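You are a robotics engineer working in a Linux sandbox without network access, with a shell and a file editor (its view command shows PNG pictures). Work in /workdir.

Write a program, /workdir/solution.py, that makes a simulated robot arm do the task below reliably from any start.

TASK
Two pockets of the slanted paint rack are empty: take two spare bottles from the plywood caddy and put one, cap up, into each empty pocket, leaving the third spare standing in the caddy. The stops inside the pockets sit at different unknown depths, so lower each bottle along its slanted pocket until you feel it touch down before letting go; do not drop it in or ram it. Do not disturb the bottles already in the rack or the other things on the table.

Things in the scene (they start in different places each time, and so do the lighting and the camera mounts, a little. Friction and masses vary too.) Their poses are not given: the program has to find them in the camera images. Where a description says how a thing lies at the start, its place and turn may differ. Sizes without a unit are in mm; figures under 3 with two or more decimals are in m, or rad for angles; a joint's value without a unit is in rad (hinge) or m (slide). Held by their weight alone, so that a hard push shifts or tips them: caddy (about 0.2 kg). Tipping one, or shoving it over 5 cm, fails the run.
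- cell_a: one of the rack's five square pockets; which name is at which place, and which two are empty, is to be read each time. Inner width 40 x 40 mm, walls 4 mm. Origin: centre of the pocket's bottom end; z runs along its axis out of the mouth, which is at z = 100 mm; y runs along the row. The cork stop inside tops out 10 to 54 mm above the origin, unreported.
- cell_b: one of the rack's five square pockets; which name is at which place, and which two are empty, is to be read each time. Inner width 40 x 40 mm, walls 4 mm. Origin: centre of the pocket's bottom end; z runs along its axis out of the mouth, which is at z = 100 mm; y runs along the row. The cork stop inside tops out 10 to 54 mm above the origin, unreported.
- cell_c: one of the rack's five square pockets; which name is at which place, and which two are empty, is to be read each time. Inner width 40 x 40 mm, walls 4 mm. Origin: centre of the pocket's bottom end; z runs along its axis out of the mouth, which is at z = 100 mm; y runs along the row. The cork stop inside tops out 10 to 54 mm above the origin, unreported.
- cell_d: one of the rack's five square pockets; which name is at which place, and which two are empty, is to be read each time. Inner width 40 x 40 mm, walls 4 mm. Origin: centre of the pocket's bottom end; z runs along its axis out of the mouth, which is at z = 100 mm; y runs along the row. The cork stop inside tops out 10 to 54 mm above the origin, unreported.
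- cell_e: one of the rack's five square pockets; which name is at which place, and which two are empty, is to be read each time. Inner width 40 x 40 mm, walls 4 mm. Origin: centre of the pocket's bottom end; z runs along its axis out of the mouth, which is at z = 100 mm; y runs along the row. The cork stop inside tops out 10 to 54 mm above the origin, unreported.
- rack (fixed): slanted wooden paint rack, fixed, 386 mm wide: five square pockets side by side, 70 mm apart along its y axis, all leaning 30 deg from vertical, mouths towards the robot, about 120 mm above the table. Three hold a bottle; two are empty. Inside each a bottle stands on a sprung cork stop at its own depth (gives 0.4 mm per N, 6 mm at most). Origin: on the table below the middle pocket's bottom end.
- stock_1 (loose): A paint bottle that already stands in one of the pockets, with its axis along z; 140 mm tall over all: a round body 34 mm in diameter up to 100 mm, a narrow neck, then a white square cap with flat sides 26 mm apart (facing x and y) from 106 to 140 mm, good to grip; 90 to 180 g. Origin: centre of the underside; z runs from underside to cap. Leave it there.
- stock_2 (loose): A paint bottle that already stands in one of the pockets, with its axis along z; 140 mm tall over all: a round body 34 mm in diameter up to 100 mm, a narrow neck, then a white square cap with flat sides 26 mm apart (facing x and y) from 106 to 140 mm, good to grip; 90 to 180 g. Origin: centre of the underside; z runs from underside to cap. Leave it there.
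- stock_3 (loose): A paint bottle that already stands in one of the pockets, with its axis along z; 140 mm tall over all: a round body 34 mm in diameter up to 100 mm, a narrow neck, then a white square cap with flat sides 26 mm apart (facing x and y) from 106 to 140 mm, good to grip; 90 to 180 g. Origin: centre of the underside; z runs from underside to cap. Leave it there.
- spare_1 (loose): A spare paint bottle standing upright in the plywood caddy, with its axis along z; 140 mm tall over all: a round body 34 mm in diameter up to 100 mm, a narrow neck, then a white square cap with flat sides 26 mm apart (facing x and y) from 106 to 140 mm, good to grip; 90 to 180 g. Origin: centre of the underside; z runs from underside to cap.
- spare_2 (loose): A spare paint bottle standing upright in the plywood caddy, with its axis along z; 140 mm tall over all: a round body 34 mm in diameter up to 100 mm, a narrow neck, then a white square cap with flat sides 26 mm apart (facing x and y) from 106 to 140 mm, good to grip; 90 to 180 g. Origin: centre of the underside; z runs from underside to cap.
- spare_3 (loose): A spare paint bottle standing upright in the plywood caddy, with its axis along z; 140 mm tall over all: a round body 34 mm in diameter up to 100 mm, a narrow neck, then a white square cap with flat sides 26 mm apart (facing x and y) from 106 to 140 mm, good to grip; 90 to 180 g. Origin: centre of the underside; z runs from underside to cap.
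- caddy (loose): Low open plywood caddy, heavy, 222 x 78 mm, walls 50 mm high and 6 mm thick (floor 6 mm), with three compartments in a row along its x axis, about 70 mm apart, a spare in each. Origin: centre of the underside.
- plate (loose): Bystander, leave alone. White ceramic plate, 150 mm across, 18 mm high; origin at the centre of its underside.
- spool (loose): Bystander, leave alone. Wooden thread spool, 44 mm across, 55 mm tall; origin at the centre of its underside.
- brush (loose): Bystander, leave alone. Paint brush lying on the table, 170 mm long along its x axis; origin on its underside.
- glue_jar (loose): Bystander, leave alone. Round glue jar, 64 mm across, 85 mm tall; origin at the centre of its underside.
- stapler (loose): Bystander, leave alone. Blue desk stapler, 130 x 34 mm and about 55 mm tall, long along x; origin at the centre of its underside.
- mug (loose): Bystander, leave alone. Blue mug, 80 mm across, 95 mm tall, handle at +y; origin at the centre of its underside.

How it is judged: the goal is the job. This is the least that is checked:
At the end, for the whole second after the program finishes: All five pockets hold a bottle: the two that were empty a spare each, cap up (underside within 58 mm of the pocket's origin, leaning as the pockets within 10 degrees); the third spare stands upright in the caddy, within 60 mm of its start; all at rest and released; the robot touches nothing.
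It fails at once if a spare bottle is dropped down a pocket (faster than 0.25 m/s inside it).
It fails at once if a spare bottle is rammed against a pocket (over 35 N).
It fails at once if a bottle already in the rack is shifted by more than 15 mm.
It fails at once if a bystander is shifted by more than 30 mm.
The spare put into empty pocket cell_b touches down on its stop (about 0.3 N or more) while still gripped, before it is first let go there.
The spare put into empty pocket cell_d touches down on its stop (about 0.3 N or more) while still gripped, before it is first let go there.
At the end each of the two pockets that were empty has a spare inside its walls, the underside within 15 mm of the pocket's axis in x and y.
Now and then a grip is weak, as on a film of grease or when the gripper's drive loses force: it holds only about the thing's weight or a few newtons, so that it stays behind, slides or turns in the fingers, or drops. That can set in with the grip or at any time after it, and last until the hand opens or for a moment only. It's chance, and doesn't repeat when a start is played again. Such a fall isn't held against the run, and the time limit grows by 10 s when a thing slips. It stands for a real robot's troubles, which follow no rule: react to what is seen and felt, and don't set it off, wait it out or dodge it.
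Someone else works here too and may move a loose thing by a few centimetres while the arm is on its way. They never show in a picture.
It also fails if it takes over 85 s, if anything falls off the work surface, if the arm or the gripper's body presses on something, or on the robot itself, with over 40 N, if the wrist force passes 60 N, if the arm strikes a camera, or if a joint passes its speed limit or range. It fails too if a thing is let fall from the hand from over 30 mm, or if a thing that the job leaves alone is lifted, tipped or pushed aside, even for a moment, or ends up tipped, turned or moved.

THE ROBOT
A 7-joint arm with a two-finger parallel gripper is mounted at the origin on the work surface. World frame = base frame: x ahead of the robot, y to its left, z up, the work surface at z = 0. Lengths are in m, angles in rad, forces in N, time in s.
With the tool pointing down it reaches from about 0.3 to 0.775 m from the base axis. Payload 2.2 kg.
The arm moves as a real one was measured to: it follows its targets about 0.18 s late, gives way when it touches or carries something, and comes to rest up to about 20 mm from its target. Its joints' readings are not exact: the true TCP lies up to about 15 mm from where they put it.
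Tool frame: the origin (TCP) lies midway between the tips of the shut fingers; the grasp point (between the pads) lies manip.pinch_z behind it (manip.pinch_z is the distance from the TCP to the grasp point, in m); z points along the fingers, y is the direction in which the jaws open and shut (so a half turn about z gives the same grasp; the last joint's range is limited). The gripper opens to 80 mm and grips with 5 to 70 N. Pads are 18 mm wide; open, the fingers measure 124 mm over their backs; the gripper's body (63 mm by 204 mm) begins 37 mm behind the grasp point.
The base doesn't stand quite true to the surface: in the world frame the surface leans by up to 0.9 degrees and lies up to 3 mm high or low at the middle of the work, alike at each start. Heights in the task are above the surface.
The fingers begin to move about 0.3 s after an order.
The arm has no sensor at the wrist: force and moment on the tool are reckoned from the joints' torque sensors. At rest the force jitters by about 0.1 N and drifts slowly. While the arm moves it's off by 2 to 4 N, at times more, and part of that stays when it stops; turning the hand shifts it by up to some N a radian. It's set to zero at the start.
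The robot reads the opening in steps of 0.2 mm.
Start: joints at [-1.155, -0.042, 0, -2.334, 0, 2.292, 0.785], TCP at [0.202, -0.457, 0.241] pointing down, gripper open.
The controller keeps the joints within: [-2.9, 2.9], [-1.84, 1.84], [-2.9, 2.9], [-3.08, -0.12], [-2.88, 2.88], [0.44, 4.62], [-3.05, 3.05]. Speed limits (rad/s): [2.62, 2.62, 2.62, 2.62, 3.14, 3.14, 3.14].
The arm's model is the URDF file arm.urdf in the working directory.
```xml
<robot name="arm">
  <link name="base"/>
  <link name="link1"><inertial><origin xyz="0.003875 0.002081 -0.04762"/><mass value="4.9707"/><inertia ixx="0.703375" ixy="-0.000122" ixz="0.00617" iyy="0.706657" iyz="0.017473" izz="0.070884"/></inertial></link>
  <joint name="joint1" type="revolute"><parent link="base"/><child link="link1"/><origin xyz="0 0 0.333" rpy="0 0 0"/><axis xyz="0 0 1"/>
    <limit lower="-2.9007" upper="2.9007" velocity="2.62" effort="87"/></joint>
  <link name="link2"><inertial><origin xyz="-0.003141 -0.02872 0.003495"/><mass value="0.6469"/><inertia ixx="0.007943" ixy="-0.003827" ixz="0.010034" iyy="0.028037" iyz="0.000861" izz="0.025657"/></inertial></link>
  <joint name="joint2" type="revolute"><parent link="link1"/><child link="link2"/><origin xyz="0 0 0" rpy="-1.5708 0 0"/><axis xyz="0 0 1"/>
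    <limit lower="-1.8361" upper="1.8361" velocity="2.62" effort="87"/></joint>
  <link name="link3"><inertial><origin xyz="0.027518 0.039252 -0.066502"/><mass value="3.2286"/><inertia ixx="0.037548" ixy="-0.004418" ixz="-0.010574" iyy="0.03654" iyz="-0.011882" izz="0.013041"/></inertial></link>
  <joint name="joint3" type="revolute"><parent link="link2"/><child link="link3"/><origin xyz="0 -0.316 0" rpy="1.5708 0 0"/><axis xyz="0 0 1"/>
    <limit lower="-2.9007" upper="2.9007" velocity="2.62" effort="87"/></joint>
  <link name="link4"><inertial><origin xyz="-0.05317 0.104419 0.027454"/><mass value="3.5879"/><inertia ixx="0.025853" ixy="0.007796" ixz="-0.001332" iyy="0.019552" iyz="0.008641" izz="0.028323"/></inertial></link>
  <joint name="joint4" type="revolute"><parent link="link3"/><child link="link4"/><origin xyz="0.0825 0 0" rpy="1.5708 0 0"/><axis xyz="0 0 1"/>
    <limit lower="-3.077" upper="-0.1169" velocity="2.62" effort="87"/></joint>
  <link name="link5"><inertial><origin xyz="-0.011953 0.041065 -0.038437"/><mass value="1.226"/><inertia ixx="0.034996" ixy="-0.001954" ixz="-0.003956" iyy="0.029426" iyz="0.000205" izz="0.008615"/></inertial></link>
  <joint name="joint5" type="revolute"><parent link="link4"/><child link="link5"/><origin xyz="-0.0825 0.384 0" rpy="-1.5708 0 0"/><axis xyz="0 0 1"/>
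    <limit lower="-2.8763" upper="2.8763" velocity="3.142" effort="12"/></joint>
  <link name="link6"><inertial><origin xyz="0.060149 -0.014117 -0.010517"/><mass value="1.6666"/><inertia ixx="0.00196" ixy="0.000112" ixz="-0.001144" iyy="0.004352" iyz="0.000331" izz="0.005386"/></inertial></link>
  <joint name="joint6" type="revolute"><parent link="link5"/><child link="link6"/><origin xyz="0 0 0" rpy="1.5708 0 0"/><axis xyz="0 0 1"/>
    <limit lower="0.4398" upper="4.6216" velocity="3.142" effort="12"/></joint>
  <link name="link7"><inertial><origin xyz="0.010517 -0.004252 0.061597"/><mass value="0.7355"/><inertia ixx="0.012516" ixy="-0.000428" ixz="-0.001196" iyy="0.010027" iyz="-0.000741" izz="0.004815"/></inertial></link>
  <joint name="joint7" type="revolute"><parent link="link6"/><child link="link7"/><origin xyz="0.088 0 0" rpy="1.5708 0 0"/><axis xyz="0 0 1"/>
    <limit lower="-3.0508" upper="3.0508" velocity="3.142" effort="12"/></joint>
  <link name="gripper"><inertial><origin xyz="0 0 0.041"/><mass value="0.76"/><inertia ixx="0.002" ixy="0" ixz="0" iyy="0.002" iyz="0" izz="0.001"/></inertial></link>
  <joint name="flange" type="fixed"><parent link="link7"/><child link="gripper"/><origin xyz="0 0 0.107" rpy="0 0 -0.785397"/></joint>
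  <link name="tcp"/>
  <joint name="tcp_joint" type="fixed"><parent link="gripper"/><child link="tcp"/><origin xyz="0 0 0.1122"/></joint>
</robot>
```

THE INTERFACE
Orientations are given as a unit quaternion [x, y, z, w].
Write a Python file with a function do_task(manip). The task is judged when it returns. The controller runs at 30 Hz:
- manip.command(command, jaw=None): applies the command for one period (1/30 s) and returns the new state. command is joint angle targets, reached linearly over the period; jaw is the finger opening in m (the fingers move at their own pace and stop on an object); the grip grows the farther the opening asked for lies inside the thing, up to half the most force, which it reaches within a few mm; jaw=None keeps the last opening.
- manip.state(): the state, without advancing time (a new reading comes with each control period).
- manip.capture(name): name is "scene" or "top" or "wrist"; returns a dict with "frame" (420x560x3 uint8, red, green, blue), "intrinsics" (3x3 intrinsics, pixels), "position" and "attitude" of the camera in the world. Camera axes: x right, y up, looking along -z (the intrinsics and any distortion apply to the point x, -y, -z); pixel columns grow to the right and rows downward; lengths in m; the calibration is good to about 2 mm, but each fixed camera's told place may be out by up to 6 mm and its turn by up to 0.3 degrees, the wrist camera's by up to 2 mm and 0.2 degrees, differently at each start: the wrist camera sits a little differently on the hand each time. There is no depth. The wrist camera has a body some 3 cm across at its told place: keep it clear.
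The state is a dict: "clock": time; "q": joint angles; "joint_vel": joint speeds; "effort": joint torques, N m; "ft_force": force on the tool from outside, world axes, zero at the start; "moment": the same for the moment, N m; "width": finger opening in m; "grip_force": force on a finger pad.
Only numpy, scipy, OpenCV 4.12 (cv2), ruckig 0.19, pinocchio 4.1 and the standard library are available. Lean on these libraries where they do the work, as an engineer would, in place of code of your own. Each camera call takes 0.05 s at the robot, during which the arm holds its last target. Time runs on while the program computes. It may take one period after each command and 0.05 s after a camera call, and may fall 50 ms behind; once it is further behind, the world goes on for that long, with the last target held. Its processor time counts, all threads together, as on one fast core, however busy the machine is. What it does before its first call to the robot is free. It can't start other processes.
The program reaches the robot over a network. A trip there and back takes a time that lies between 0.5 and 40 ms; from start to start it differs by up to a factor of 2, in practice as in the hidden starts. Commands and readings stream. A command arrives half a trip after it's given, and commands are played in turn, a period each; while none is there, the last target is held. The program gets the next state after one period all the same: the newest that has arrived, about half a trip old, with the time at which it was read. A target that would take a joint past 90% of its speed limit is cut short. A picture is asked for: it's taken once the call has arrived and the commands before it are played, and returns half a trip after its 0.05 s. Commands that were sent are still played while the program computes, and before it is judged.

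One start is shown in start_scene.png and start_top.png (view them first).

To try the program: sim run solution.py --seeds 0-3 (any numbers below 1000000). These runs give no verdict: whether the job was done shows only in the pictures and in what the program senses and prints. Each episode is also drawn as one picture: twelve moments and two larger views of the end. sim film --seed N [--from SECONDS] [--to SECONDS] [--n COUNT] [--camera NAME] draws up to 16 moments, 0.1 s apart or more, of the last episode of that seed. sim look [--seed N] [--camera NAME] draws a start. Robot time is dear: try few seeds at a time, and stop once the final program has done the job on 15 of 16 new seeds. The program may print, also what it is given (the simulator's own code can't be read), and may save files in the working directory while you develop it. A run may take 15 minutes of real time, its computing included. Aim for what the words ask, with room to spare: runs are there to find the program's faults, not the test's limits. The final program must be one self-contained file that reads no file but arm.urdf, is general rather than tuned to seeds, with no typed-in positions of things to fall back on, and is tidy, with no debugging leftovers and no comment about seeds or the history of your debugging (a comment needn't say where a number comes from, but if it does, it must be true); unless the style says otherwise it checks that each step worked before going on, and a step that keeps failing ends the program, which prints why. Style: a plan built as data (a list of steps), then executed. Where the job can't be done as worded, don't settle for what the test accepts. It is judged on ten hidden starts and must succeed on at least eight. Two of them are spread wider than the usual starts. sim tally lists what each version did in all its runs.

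View /workdir/start_scene.png

View /workdir/start_top.png

```bash
cd /workdir; ls -la; sim --help; sim run --help; sim look --help; sim film --help; nproc; python3 -V
```

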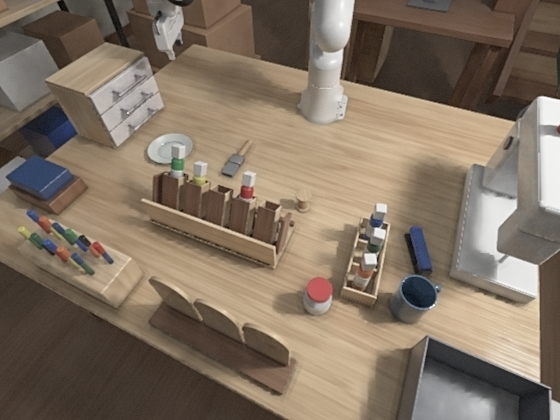

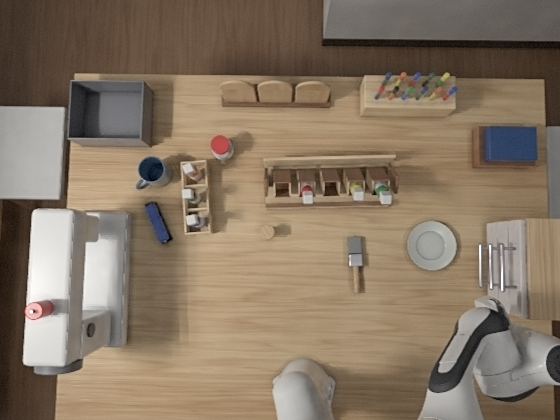

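```text
total 640
drwxr-xr-x  3 agent agent   4096 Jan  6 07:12 .
drwxr-xr-x 23 root  root    4096 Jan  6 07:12 ..
-rw-r--r--  1 agent agent   3568 Jan  1  1970 arm.urdf
drwxr-xr-x  2 agent agent   4096 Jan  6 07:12 pics
-rw-r--r--  1 agent agent 337777 Jan  1  1970 start_scene.png
-rw-r--r--  1 agent agent 296535 Jan  1  1970 start_top.png
usage: sim [-h] {run,look,film,tally} ...

positional arguments:
  {run,look,film,tally}

options:
  -h, --help            show this help message and exit
usage: sim run [-h] [--seeds SEEDS] [--film] program

positional arguments:
  program

options:
  -h, --help     show this help message and exit
  --seeds SEEDS
  --film
usage: sim look [-h] [--seed SEED] [--camera CAMERA]

options:
  -h, --help       show this help message and exit
  --seed SEED
  --camera CAMERA
usage: sim film [-h] [--seed SEED] [--from START] [--to STOP] [--n N]
                [--camera CAMERA]

options:
  -h, --help       show this help message and exit
  --seed SEED
  --from START
  --to STOP
  --n N
  --camera CAMERA
4
Python 3.13.15
```

```bash
cd /workdir; for s in 0 1 2 3 4 5; do sim look --seed $s --camera top; done; sim look --seed 0 --camera wrist; sim look --seed 0; ls pics; sim tally; python3 -c "import cv2, scipy, pinocchio, ruckig; print('ok')"; python3 -c "import matplotlib"
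```

```text
picture: /workdir/pics/look_1.png
picture: /workdir/pics/look_2.png
picture: /workdir/pics/look_3.png
picture: /workdir/pics/look_4.png
picture: /workdir/pics/look_5.png
picture: /workdir/pics/look_6.png
picture: /workdir/pics/look_7.png
picture: /workdir/pics/look_8.png
look_1.png
look_2.png
look_3.png
look_4.png
look_5.png
look_6.png
look_7.png
look_8.png
no runs yet
ok
Traceback (most recent call last):
  File "<string>", line 1, in <module>
    import matplotlib
ModuleNotFoundError: No module named 'matplotlib'
```

```bash
cd /workdir; python3 -c "
import cv2,numpy as np
im=[cv2.imread(f'pics/look_{i}.png') for i in range(1,9)]
print([i.shape for i in im])
cv2.imwrite('m.png',np.vstack([np.hstack(im[0:3]),np.hstack(im[3:6])]))
cv2.imwrite('m2.png',np.hstack(im[6:8]))"
```

View /workdir/m.png

View /workdir/m2.png

```text
[(420, 560, 3), (420, 560, 3), (420, 560, 3), (420, 560, 3), (420, 560, 3), (420, 560, 3), (420, 560, 3), (420, 560, 3)]
```

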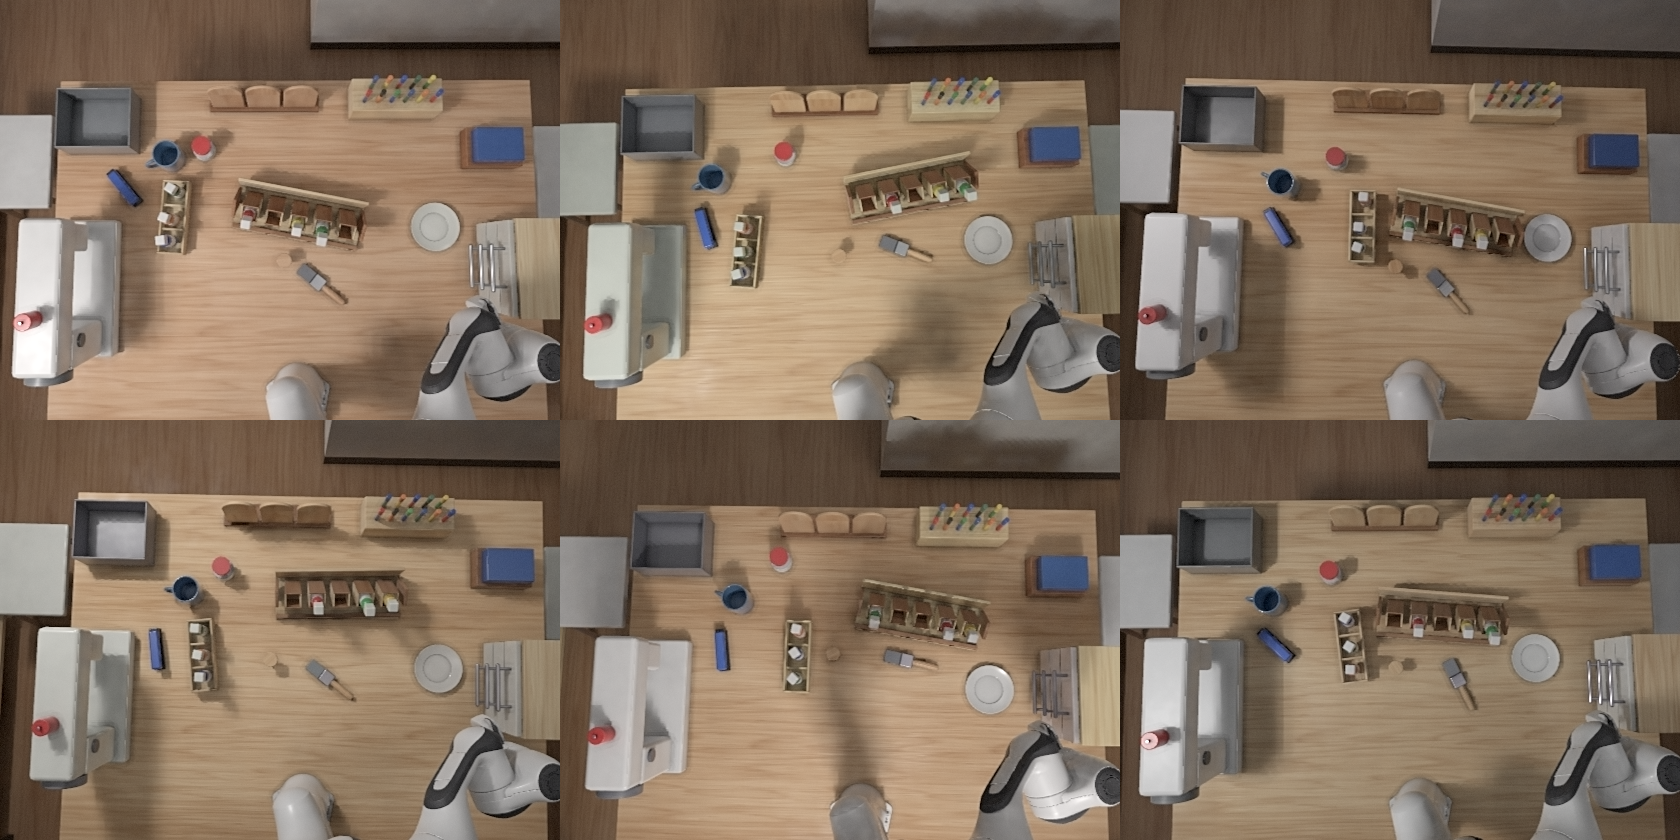

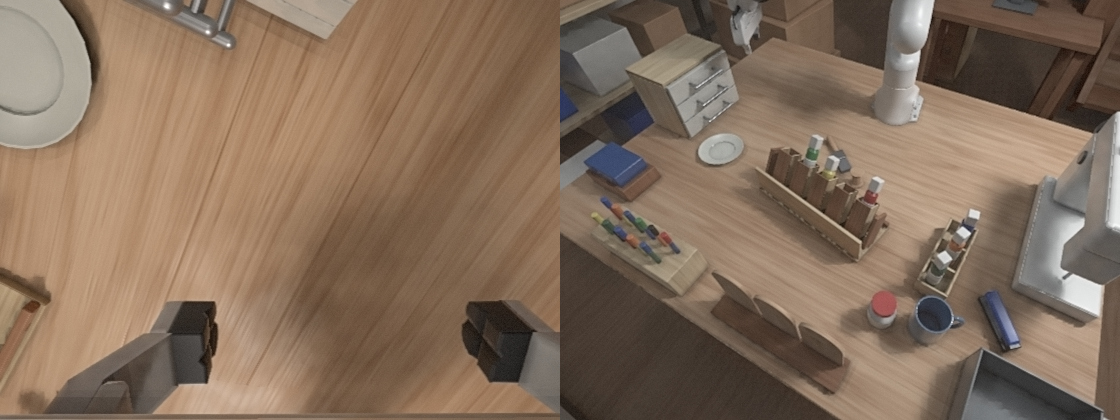

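```bash
cd /workdir; mkdir -p dev data; cat > dev/ex1.py <<'E'
import numpy as np, pinocchio as pin, pickle, time
from scipy.spatial.transform import Rotation as Rot
M=pin.buildModelFromUrdf('arm.urdf'); D=M.createData(); F=M.getFrameId('tcp')
def fk(q):
    pin.framesForwardKinematics(M,D,np.array(q)); return D.oMf[F].homogeneous.copy()
QN=np.array([0,-.04,0,-2.3,0,2.3,.785])
def ik(p,R,q):
    q=q.copy()
    for i in range(200):
        T=fk(q); e=np.r_[p-T[:3,3],pin.log3(R@T[:3,:3].T)]
        J=pin.computeFrameJacobian(M,D,q,F,pin.LOCAL_WORLD_ALIGNED)
        Ji=J.T@np.linalg.inv(J@J.T+1e-4*np.eye(6))
        n=np.zeros(7); n[2]=-q[2]
        d=Ji@e+.2*(np.eye(7)-Ji@J)@n
        q+=d*min(1,.2/np.abs(d).max())
    return q
def ori(yaw,tilt=0,ryaw=0):
    return Rot.from_euler('z',ryaw).as_matrix()@Rot.from_euler('y',-tilt).as_matrix()@Rot.from_euler('z',yaw).as_matrix()@np.diag([1,-1,-1.])
def do_task(m):
    log=[];pics=[]
    print('pinch',m.pinch_z,[a for a in dir(m) if a[0]!='_'])
    s=m.state(); print(s); qc=np.array(s['q'])
    def cap(n):
        c=m.capture(n); c['state']=m.state(); c['name']=n; pics.append(c)
        T=fk(c['state']['q']); C=np.eye(4); C[:3,:3]=Rot.from_quat(c['attitude']).as_matrix(); C[:3,3]=c['position']
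        if n=='wrist':
            X=np.linalg.inv(T)@C; print(n,X[:3,3].round(4),Rot.from_matrix(X[:3,:3]).as_euler('xyz',degrees=True).round(2))
        if len(pics)<4: print({k:v for k,v in c.items() if k not in('frame','state')})
    for n in('top','scene','wrist'):cap(n)
    def go(p,R,T=2.0,jaw=None):
        nonlocal qc
        q1=ik(np.array(p),R,qc); n=int(T*30)
        for i in range(n+25):
            u=min(1,(i+1)/n); u=u**3*(10-15*u+6*u*u); q=qc+(q1-qc)*u
            log.append((q,m.command(q,jaw)))
        qc=q1; s=m.state()
        print(q1.round(2),'err',(1e3*(fk(s['q'])[:3,3]-p)).round(1),(np.array(s['q'])-q1).round(4),np.round(s['ft_force'],1))
        cap('wrist')
    r=np.radians
    go([.28,-.35,.36],ori(r(-50)),1.2)
    go([.40,0,.33],ori(0,r(15),r(-10)))
    go([.40,0,.28],ori(r(-90),r(30),r(-10)),jaw=.026)
    go([.43,.07,.24],ori(r(-90),r(30),r(-10)),1.2,jaw=0.0)
    go([.40,0,.28],ori(r(90),r(30),r(-10)),3,jaw=.05)
    go([.44,.33,.30],ori(r(0)))
    go([.44,.33,.22],ori(r(0)),1)
    cap('top');cap('scene')
    pickle.dump((log,pics),open('data/ex1.pkl','wb'))
E
sim run dev/ex1.py --seeds 0
```

```text
seed 0: ran (20.53 s)
  peaks (forces smoothed over 0.04 s; joint_speed as a share of its limit): {'wrist_N': 1.31, 'joint_speed': 0.67}
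  printed:
    pinch 0.0088 ['Unreachable', 'capture', 'command', 'pinch_z', 'state']
    {'clock': 0.0, 'q': array([-1.15510350e+00, -4.25227307e-02,  1.06842086e-04, -2.33897554e+00,
           -1.78934535e-07,  2.29247874e+00,  7.85406565e-01]), 'joint_vel': array([-3.16075459e-03, -9.76937473e-04, -2.57689983e-03,  9.14005677e-05,
            1.57248483e-03,  5.04179280e-03,  5.36274669e-04]), 'effort': array([  0.11458954, -26.91597184,   0.07918616,  21.27680594,
             0.4640332 ,   2.42487538,  -0.04301636]), 'ft_force': array([0., 0., 0.]), 'moment': array([-0.00252094, -0.00163064, -0.00379189]), 'grip_force': 0.0, 'width': 0.0804}
    {'intrinsics': array([[442.57125679,   0.        , 281.09880799],
           [  0.        , 442.57125679, 210.69582422],
           [  0.        ,   0.        ,   1.        ]]), 'position': array([0.42201469, 0.05154306, 1.3702822 ]), 'attitude': array([-0.02828804,  0.02960713,  0.70907969, -0.70393835]), 'name': 'top'}
    {'intrinsics': array([[325.22289713,   0.        , 280.99473765],
           [  0.        , 325.22289713, 206.16444943],
           [  0.        ,   0.        ,   1.        ]]), 'position': array([0.98979416, 0.32016423, 0.78141576]), 'attitude': array([0.16395302, 0.26978511, 0.81883416, 0.47942258]), 'name': 'scene'}
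    wrist [ 0.0679 -0.017  -0.0915] [ 1.6142e+02 -2.0000e-02  9.0000e+01]
    {'intrinsics': array([[334.33013477,   0.        , 284.12532456],
           [  0.        , 334.33013477, 205.51250484],
           [  0.        ,   0.        ,   1.        ]]), 'position': array([ 0.24429589, -0.51127323,  0.33076001]), 'attitude': array([ 0.03355273, -0.159885  ,  0.9653102 , -0.20368413]), 'name': 'wrist'}
    [-0.9  -0.33  0.   -2.32 -0.    1.99  0.76] err [ 1.5 -0.7 -5.1] [-0.0007  0.0041  0.0025 -0.0108  0.      0.0213  0.0194] [-2.1  1.1 -1.8]
    wrist [ 0.0679 -0.017  -0.0915] [ 1.6142e+02 -2.0000e-02  9.0000e+01]
    [ 0.02 -0.62  0.   -2.71 -0.07  2.35  1.02] err [ 1.9 -0.4 -5.8] [-0.0108  0.0276  0.006   0.0134  0.0211 -0.0108 -0.0301] [-7.4 -2.5 -1.6]
    wrist [ 0.0679 -0.017  -0.0915] [ 1.6142e+02 -2.0000e-02  9.0000e+01]
    [-0.02 -0.62  0.   -2.96 -0.28  2.85  2.76] err [ 1.1  2.5 -7.2] [ 0.0066  0.0284  0.0041  0.0127  0.0256 -0.0136 -0.0321] [ 5.1 -1.2  1.1]
    wrist [ 0.0679 -0.017  -0.0915] [ 1.6142e+02 -2.0000e-02  9.0000e+01]
    [ 0.1  -0.35  0.   -2.84 -0.73  2.94  3.32] err [-8.8 -4.9 -4.3] [-0.0077 -0.0196  0.0042 -0.0252  0.0227 -0.0098 -0.2936] [ 2.1 -2.   1.3]
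    wrist [ 0.0679 -0.017  -0.0915] [ 1.6142e+02 -2.0000e-02  9.0000e+01]
    [-0.01 -0.62 -0.   -2.96 -0.28  2.85 -0.38] err [ 4.3  4.6 -6.7] [ 0.0064  0.0377 -0.0006  0.0083 -0.0242  0.0246  0.039 ] [ -7.3 -13.1  -2.8]
    wrist [ 0.0679 -0.017  -0.0915] [ 1.6142e+02 -2.0000e-02  9.0000e+01]
    [ 0.64  0.03  0.   -2.09 -0.    2.11  1.43] err [-1.9 -5.2 -6.6] [-0.0013 -0.0115 -0.0002 -0.0344 -0.0161  0.032  -0.0181] [-8.5 -3.3 -1. ]
    wrist [ 0.0679 -0.017  -0.0915] [ 1.6142e+02 -2.0000e-02  9.0000e+01]
    [ 0.64  0.13 -0.   -2.18 -0.    2.31  1.43] err [ 0.3 -2.9 -4.9] [-0.0013  0.0113 -0.0002  0.0052 -0.0156 -0.011  -0.0169] [-8.3 -4.1 -0.2]
    wrist [ 0.0679 -0.017  -0.0915] [ 1.6142e+02 -2.0000e-02  9.0000e+01]
seed 0 drawn, picture: /workdir/pics/film_1_0.png
1 run
```

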